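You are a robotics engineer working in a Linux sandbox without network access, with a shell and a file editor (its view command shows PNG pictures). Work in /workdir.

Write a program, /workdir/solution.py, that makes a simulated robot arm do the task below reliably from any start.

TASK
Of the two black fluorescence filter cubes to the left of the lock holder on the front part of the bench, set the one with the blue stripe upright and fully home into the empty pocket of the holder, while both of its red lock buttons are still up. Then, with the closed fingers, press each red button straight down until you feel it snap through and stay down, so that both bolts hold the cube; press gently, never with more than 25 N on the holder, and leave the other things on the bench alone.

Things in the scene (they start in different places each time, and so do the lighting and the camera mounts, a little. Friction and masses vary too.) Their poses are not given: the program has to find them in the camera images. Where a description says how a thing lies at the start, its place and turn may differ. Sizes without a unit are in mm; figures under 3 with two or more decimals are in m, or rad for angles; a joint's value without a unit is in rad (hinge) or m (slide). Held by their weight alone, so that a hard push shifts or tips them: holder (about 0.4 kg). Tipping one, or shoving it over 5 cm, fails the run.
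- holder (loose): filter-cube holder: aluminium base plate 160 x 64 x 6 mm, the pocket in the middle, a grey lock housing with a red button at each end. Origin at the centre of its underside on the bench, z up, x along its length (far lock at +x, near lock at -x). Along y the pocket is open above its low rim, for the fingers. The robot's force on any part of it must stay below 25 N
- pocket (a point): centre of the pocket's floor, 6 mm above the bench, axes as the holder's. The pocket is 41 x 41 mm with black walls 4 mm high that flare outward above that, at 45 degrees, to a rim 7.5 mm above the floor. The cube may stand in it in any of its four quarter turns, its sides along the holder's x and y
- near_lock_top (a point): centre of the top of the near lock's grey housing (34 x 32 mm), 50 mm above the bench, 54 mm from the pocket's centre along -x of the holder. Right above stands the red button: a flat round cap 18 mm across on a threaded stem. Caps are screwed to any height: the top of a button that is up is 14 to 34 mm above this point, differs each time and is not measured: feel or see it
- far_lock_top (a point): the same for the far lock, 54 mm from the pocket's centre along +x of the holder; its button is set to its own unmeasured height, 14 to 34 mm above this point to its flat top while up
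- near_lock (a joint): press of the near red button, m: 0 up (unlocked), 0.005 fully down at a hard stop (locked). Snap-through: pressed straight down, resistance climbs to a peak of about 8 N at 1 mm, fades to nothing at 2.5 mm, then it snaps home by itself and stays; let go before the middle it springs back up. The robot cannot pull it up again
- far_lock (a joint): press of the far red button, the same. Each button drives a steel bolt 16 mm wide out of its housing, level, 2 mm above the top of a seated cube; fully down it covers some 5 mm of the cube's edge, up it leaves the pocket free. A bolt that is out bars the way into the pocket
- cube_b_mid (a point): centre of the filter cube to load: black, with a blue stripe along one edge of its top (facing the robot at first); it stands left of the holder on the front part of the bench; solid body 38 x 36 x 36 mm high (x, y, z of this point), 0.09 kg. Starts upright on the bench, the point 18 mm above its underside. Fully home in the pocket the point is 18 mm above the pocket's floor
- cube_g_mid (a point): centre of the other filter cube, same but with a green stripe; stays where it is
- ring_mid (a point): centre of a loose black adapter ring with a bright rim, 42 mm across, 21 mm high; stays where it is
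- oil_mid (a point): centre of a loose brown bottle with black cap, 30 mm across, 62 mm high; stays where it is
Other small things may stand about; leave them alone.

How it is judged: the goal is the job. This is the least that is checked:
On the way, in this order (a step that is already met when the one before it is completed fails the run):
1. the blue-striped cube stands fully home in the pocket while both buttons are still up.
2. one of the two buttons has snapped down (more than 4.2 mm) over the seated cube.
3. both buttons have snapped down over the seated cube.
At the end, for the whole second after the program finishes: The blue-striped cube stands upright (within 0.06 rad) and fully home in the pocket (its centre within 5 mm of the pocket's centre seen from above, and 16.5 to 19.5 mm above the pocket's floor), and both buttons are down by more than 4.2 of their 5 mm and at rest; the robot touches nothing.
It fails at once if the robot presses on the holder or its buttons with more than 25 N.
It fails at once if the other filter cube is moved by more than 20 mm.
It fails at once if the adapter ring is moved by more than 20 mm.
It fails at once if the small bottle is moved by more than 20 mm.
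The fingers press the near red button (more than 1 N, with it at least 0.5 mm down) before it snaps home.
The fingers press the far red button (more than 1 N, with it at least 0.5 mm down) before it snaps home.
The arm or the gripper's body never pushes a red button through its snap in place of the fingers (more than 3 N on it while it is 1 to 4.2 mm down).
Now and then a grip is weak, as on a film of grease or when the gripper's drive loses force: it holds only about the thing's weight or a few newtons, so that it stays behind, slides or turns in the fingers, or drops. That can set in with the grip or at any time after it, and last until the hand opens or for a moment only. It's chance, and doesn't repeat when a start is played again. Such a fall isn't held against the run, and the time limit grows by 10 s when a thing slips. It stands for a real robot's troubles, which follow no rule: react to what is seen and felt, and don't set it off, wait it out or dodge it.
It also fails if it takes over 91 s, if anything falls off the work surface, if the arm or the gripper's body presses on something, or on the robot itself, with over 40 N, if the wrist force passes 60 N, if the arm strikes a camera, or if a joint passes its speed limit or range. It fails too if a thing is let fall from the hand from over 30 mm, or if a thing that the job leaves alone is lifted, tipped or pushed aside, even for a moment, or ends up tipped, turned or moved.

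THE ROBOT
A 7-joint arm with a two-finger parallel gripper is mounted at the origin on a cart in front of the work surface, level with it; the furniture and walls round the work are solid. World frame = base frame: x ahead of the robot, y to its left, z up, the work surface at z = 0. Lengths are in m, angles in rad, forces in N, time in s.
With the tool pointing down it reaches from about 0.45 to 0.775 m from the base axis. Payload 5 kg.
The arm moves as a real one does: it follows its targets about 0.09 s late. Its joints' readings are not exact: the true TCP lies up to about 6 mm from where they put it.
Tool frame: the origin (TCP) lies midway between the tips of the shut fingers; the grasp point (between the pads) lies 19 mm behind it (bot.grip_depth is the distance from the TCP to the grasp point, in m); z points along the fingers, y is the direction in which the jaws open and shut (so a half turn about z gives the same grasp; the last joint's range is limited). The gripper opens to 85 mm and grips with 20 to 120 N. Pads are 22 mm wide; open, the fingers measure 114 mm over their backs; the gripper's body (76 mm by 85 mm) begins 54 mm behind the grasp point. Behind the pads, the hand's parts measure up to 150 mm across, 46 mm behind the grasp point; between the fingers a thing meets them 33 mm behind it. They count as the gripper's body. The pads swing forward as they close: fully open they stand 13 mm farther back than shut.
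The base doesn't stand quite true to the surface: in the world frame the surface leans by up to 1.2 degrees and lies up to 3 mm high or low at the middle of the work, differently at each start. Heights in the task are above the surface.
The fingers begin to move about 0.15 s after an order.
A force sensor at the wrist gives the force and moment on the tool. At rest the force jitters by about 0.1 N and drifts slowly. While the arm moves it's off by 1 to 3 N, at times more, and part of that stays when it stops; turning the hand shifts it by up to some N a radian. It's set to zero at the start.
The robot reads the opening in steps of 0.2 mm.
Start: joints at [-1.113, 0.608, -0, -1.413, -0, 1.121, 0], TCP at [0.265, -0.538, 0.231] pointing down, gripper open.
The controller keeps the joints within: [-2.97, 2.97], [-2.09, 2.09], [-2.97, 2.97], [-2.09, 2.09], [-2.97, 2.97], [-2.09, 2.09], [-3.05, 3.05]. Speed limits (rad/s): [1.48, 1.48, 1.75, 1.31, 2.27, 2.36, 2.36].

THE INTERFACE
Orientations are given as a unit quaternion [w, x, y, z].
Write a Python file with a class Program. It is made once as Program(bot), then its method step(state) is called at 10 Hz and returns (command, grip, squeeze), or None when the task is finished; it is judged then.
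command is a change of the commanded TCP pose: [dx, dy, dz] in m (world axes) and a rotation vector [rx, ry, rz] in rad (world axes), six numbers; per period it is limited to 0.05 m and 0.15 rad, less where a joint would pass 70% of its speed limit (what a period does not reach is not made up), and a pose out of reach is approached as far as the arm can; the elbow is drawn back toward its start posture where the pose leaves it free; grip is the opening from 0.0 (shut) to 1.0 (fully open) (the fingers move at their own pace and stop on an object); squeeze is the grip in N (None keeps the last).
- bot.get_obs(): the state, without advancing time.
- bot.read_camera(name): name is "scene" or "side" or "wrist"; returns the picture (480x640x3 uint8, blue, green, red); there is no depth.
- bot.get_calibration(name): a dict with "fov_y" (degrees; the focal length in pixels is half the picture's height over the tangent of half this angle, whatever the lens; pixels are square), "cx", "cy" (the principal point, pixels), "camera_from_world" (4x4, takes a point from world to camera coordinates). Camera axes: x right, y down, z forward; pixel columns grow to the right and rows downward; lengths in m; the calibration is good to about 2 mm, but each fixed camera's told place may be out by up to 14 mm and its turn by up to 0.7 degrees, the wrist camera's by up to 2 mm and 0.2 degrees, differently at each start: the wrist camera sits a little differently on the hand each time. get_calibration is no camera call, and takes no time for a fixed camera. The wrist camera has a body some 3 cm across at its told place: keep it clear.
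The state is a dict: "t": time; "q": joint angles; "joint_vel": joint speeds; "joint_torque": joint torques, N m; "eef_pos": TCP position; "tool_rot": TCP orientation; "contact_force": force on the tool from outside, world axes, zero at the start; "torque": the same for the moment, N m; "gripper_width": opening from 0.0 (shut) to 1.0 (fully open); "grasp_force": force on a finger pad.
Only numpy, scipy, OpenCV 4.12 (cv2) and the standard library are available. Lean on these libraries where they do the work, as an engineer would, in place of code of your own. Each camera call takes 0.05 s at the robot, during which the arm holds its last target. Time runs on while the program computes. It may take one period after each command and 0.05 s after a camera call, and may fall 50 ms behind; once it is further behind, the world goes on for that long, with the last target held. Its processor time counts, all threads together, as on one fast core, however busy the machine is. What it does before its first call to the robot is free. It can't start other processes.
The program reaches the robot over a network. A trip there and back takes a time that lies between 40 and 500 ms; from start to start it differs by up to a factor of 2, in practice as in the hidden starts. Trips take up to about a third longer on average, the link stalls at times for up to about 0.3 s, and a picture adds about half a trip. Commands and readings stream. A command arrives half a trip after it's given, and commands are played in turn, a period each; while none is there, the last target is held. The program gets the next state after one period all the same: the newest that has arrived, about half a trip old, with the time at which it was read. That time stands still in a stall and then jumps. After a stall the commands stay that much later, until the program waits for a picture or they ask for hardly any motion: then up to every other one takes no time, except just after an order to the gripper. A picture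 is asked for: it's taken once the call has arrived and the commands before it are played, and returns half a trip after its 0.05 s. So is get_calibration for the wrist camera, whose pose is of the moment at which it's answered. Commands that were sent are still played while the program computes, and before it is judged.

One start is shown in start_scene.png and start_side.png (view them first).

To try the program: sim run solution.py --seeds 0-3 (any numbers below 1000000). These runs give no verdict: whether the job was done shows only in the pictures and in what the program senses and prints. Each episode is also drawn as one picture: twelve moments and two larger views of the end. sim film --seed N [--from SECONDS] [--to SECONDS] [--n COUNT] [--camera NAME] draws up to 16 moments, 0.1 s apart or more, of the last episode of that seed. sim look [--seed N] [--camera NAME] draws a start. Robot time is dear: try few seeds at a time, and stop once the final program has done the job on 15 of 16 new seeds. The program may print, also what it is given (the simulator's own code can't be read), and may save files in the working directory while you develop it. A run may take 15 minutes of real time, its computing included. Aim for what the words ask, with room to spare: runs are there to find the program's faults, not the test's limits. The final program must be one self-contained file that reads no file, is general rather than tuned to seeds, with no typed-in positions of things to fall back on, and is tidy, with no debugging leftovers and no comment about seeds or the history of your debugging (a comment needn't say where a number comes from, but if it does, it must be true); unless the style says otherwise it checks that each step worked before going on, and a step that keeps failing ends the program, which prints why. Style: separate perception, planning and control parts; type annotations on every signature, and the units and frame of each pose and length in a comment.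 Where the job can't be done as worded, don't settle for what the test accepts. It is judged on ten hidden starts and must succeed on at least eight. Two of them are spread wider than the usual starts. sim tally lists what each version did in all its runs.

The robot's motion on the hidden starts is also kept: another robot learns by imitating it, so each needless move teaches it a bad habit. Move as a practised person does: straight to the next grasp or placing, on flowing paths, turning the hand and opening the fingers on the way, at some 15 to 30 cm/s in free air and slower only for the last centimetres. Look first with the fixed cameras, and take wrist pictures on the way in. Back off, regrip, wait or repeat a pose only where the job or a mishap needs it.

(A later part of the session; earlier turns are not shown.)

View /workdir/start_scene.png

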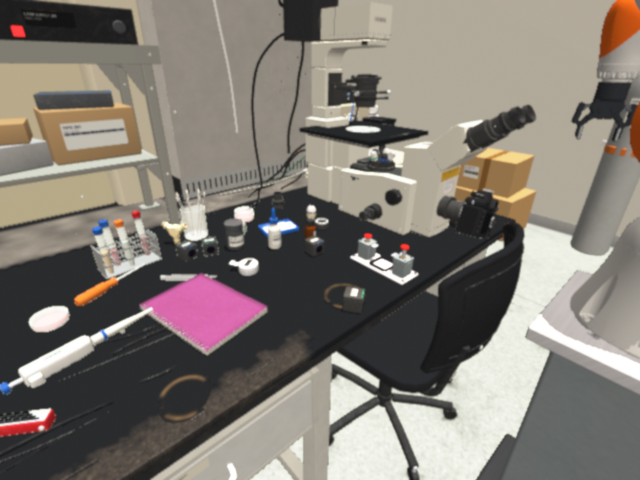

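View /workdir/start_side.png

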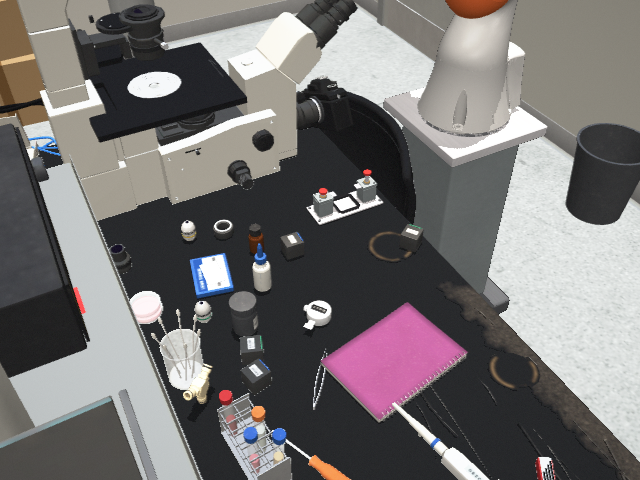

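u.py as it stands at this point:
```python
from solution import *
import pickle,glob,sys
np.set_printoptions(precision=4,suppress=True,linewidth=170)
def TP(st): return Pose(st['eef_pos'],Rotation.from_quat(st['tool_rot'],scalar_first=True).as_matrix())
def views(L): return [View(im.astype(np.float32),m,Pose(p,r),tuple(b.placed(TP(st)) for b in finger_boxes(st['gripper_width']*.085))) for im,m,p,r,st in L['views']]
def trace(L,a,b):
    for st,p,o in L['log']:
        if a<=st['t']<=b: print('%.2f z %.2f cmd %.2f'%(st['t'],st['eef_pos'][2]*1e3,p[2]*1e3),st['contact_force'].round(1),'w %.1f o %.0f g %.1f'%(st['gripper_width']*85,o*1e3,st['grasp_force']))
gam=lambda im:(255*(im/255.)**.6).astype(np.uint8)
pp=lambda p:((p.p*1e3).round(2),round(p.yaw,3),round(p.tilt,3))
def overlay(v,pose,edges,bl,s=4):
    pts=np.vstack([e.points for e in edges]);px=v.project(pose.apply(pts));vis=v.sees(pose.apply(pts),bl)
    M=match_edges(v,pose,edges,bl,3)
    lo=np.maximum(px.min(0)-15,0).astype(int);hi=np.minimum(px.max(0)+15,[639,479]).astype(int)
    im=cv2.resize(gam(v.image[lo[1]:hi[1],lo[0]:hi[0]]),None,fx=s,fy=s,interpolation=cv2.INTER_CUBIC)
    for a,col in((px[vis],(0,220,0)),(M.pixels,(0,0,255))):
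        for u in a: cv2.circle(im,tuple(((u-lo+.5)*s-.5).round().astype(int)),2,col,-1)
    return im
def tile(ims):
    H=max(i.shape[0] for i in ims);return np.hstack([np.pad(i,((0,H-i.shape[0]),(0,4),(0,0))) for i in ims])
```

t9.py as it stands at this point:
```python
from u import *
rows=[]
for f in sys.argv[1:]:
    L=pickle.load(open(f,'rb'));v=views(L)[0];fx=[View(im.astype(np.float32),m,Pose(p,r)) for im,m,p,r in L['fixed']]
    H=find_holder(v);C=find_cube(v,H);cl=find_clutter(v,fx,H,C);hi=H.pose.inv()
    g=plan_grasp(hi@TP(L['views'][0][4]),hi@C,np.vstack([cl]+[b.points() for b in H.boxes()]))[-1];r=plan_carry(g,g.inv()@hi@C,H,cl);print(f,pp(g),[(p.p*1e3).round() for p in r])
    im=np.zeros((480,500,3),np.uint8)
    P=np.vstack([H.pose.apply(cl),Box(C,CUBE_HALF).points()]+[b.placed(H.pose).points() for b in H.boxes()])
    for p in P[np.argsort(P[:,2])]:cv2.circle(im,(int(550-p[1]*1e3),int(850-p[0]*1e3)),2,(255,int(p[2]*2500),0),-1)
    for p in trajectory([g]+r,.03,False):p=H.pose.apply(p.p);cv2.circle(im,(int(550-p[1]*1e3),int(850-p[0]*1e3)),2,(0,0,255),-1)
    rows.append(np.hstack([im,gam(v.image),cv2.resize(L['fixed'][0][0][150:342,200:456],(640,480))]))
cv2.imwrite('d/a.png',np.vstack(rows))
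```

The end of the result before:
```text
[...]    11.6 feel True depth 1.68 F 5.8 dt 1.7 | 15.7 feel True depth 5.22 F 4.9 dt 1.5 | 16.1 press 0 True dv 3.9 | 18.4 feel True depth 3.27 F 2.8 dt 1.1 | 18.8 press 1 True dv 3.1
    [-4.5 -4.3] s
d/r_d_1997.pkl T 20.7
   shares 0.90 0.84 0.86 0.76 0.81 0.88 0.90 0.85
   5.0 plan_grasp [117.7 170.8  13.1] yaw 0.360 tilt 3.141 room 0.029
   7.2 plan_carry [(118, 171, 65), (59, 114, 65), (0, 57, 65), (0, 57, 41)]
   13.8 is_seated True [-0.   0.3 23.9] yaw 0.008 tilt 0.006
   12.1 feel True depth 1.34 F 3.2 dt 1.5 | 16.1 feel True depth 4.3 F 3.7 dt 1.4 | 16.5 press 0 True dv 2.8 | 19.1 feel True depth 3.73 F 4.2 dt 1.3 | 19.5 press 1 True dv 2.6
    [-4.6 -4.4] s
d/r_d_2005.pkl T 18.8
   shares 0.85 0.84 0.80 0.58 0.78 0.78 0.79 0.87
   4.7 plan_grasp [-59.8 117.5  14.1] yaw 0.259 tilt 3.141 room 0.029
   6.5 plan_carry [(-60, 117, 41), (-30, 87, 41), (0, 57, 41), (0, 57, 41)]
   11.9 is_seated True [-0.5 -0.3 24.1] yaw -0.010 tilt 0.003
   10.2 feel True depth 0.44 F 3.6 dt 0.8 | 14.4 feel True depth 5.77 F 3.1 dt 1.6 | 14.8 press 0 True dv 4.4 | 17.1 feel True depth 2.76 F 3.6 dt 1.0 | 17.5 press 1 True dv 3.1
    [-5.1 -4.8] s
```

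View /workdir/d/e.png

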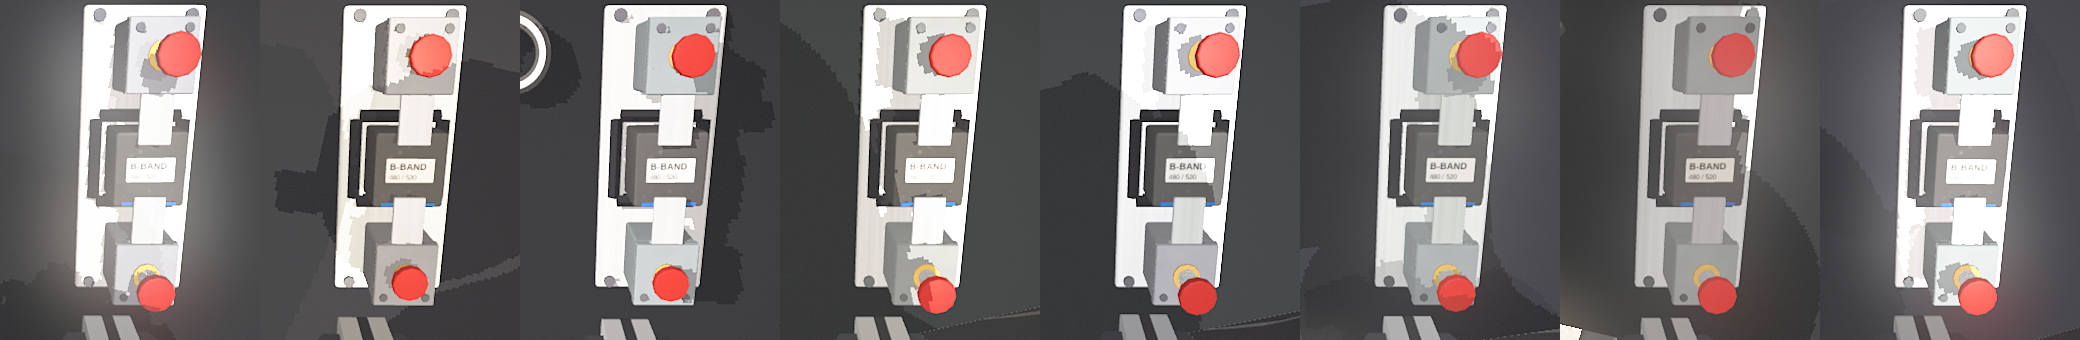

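```bash
cd /workdir; python3 - <<'E'
from u import *
lim=np.array([1.48,1.48,1.75,1.31,2.27,2.36,2.36])
for f in sorted(glob.glob('d/r_[cd]_*')):
    L=pickle.load(open(f,'rb'));v=np.array([abs(s['joint_vel'])/lim for s,_,_ in L['log']]);q=np.array([s['q'] for s,_,_ in L['log']]);i,j=np.unravel_index(v.argmax(),v.shape);s=L['log'][i][0]
    print(f,v.max(0).round(2),'t',round(s['t'],1),s['eef_pos'],'q4min',q[:,3].min().round(2),'q7',q[:,6].min().round(2),q[:,6].max().round(2))
L=pickle.load(open('d/r_d_1955.pkl','rb'));P=np.array([s['eef_pos'] for s,_,_ in L['log']]);t=np.array([s['t'] for s,_,_ in L['log']])
print(' '.join('%.1f:%d'%(a,b) for a,b in zip(t[1:],np.linalg.norm(np.diff(P,axis=0),axis=1)/np.maximum(np.diff(t),.01)*1e3)))
E
python3 t9.py d/r_d_1954.pkl d/r_d_1997.pkl d/r_d_1957.pkl
```

View /workdir/d/a.png

```text
d/r_c_1797.pkl [0.33 0.32 0.09 0.49 0.03 0.19 0.25] t 15.3 [0.5088 0.1807 0.0975] q4min -1.83 q7 -0.01 0.69
d/r_c_1798.pkl [0.34 0.3  0.08 0.52 0.05 0.14 0.23] t 15.4 [0.5889 0.2048 0.1099] q4min -1.57 q7 -0.0 0.81
d/r_c_1799.pkl [0.32 0.32 0.09 0.63 0.07 0.21 0.11] t 17.7 [0.6581 0.1362 0.1039] q4min -1.5 q7 -0.01 0.43
d/r_c_1800.pkl [0.36 0.28 0.11 0.6  0.08 0.17 0.32] t 8.8 [0.5622 0.3246 0.1223] q4min -1.73 q7 -0.0 0.98
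d/r_d_1954.pkl [0.34 0.38 0.08 0.55 0.04 0.15 0.22] t 15.8 [0.5122 0.0705 0.1105] q4min -1.93 q7 -0.05 0.52
d/r_d_1955.pkl [0.34 0.37 0.1  0.6  0.04 0.16 0.33] t 17.9 [0.562  0.131  0.0973] q4min -1.76 q7 -0.01 0.89
d/r_d_1956.pkl [0.35 0.27 0.13 0.51 0.07 0.21 0.39] t 18.6 [0.6228 0.1428 0.0994] q4min -1.68 q7 -0.01 1.47
d/r_d_1957.pkl [0.34 0.33 0.14 0.45 0.12 0.16 0.23] t 15.5 [0.4869 0.1501 0.1075] q4min -1.94 q7 -0.0 0.63
d/r_d_1986.pkl [0.36 0.34 0.08 0.51 0.03 0.16 0.3 ] t 8.5 [0.5145 0.3752 0.072 ] q4min -1.99 q7 -0.0 1.0
d/r_d_1994.pkl [0.31 0.33 0.12 0.48 0.07 0.16 0.35] t 17.0 [0.5098 0.17   0.1096] q4min -1.89 q7 -0.0 1.21
d/r_d_1997.pkl [0.35 0.34 0.09 0.67 0.07 0.19 0.33] t 8.7 [0.5292 0.3628 0.0701] q4min -1.86 q7 -0.0 0.93
d/r_d_2005.pkl [0.34 0.3  0.08 0.43 0.07 0.2  0.29] t 15.7 [0.5162 0.1473 0.1039] q4min -1.89 q7 -0.0 0.82
0.9:0 1.0:0 1.1:8 1.2:41 1.3:95 1.4:150 1.5:205 1.6:246 1.7:259 1.8:260 1.9:260 2.0:259 2.1:258 2.2:257 2.3:256 2.4:254 2.5:253 2.6:252 2.7:251 2.8:250 2.9:249 3.0:248 3.1:247 3.2:247 3.3:247 3.4:247 3.5:249 3.6:251 3.7:254 3.8:257 3.9:260 4.0:263 4.1:266 4.2:269 4.3:271 4.4:273 4.5:269 4.6:243 4.7:189 4.8:132 4.9:73 5.5:4 5.5:0 5.7:8 5.8:41 5.8:92 6.0:146 6.0:199 6.2:239 6.2:252 6.3:253 6.5:254 6.5:256 6.7:259 6.8:250 6.8:212 7.0:159 7.0:104 7.2:68 7.2:50 7.3:22 7.5:2 7.5:2 7.7:0 7.8:7 7.8:42 8.0:80 8.1:90 8.2:116 8.2:168 8.3:220 8.4:252 8.6:257 8.7:257 8.8:252 8.8:226 8.9:175 9.1:121 9.2:68 9.6:5 9.7:0 9.8:8 9.9:40 10.0:92 10.1:136 10.2:138 10.3:93 10.4:60 10.5:57 10.6:47 10.7:20 10.8:2 10.9:0 11.0:0 11.1:2 11.2:1 11.3:0 11.4:0 11.5:1 11.6:1 11.7:0 11.8:1 11.9:1 12.0:1 12.1:0 12.2:0 12.3:0 12.4:0 12.5:0 12.6:1 12.7:1 12.8:0 12.9:0 13.0:7 13.1:41 13.2:98 13.3:153 13.4:172 13.5:139 13.6:125 13.7:141 13.8:133 13.9:80 14.4:5 14.6:0 14.7:8 14.8:39 14.8:66 14.9:60 15.1:46 15.2:20 15.2:2 15.3:0 15.4:2 15.6:7 15.7:5 15.8:1 15.8:3 15.9:6 16.1:4 16.1:2 16.2:3 16.4:5 16.4:3 16.6:2 16.6:3 16.8:6 16.9:9 16.9:6 17.1:0 17.1:0 17.2:7 17.4:41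 17.4:84 17.6:99 17.6:117 17.8:168 17.9:217 17.9:218 18.1:166 18.1:107 18.2:65 18.4:51 18.4:25 18.6:2 18.6:0 18.8:1 18.9:7 18.9:6 19.1:1 19.1:3 19.2:6 19.4:4 19.4:2 19.6:2 19.6:4 19.8:4 19.9:4 19.9:9 20.1:6 20.1:0 20.2:0 20.4:7 20.4:39 20.6:91 20.6:138 20.8:190 20.9:237 20.9:239 21.1:191 21.1:134 21.2:77
d/r_d_1954.pkl (array([117.14, 225.26,  13.94]), 0.081, 3.141) [array([117., 225., 115.]), array([ -0.,   0., 115.])]
d/r_d_1997.pkl (array([117.72, 170.8 ,  13.1 ]), 0.36, 3.141) [array([118., 171.,  65.]), array([ 59., 114.,  65.]), array([ 0., 57., 65.]), array([ 0., 57., 41.])]
d/r_d_1957.pkl (array([-32.91, 156.12,  14.58]), 0.714, 3.141) [array([-33., 156.,  41.]), array([-16., 107.,  41.]), array([ 0., 57., 41.]), array([ 0., 57., 41.])]
```

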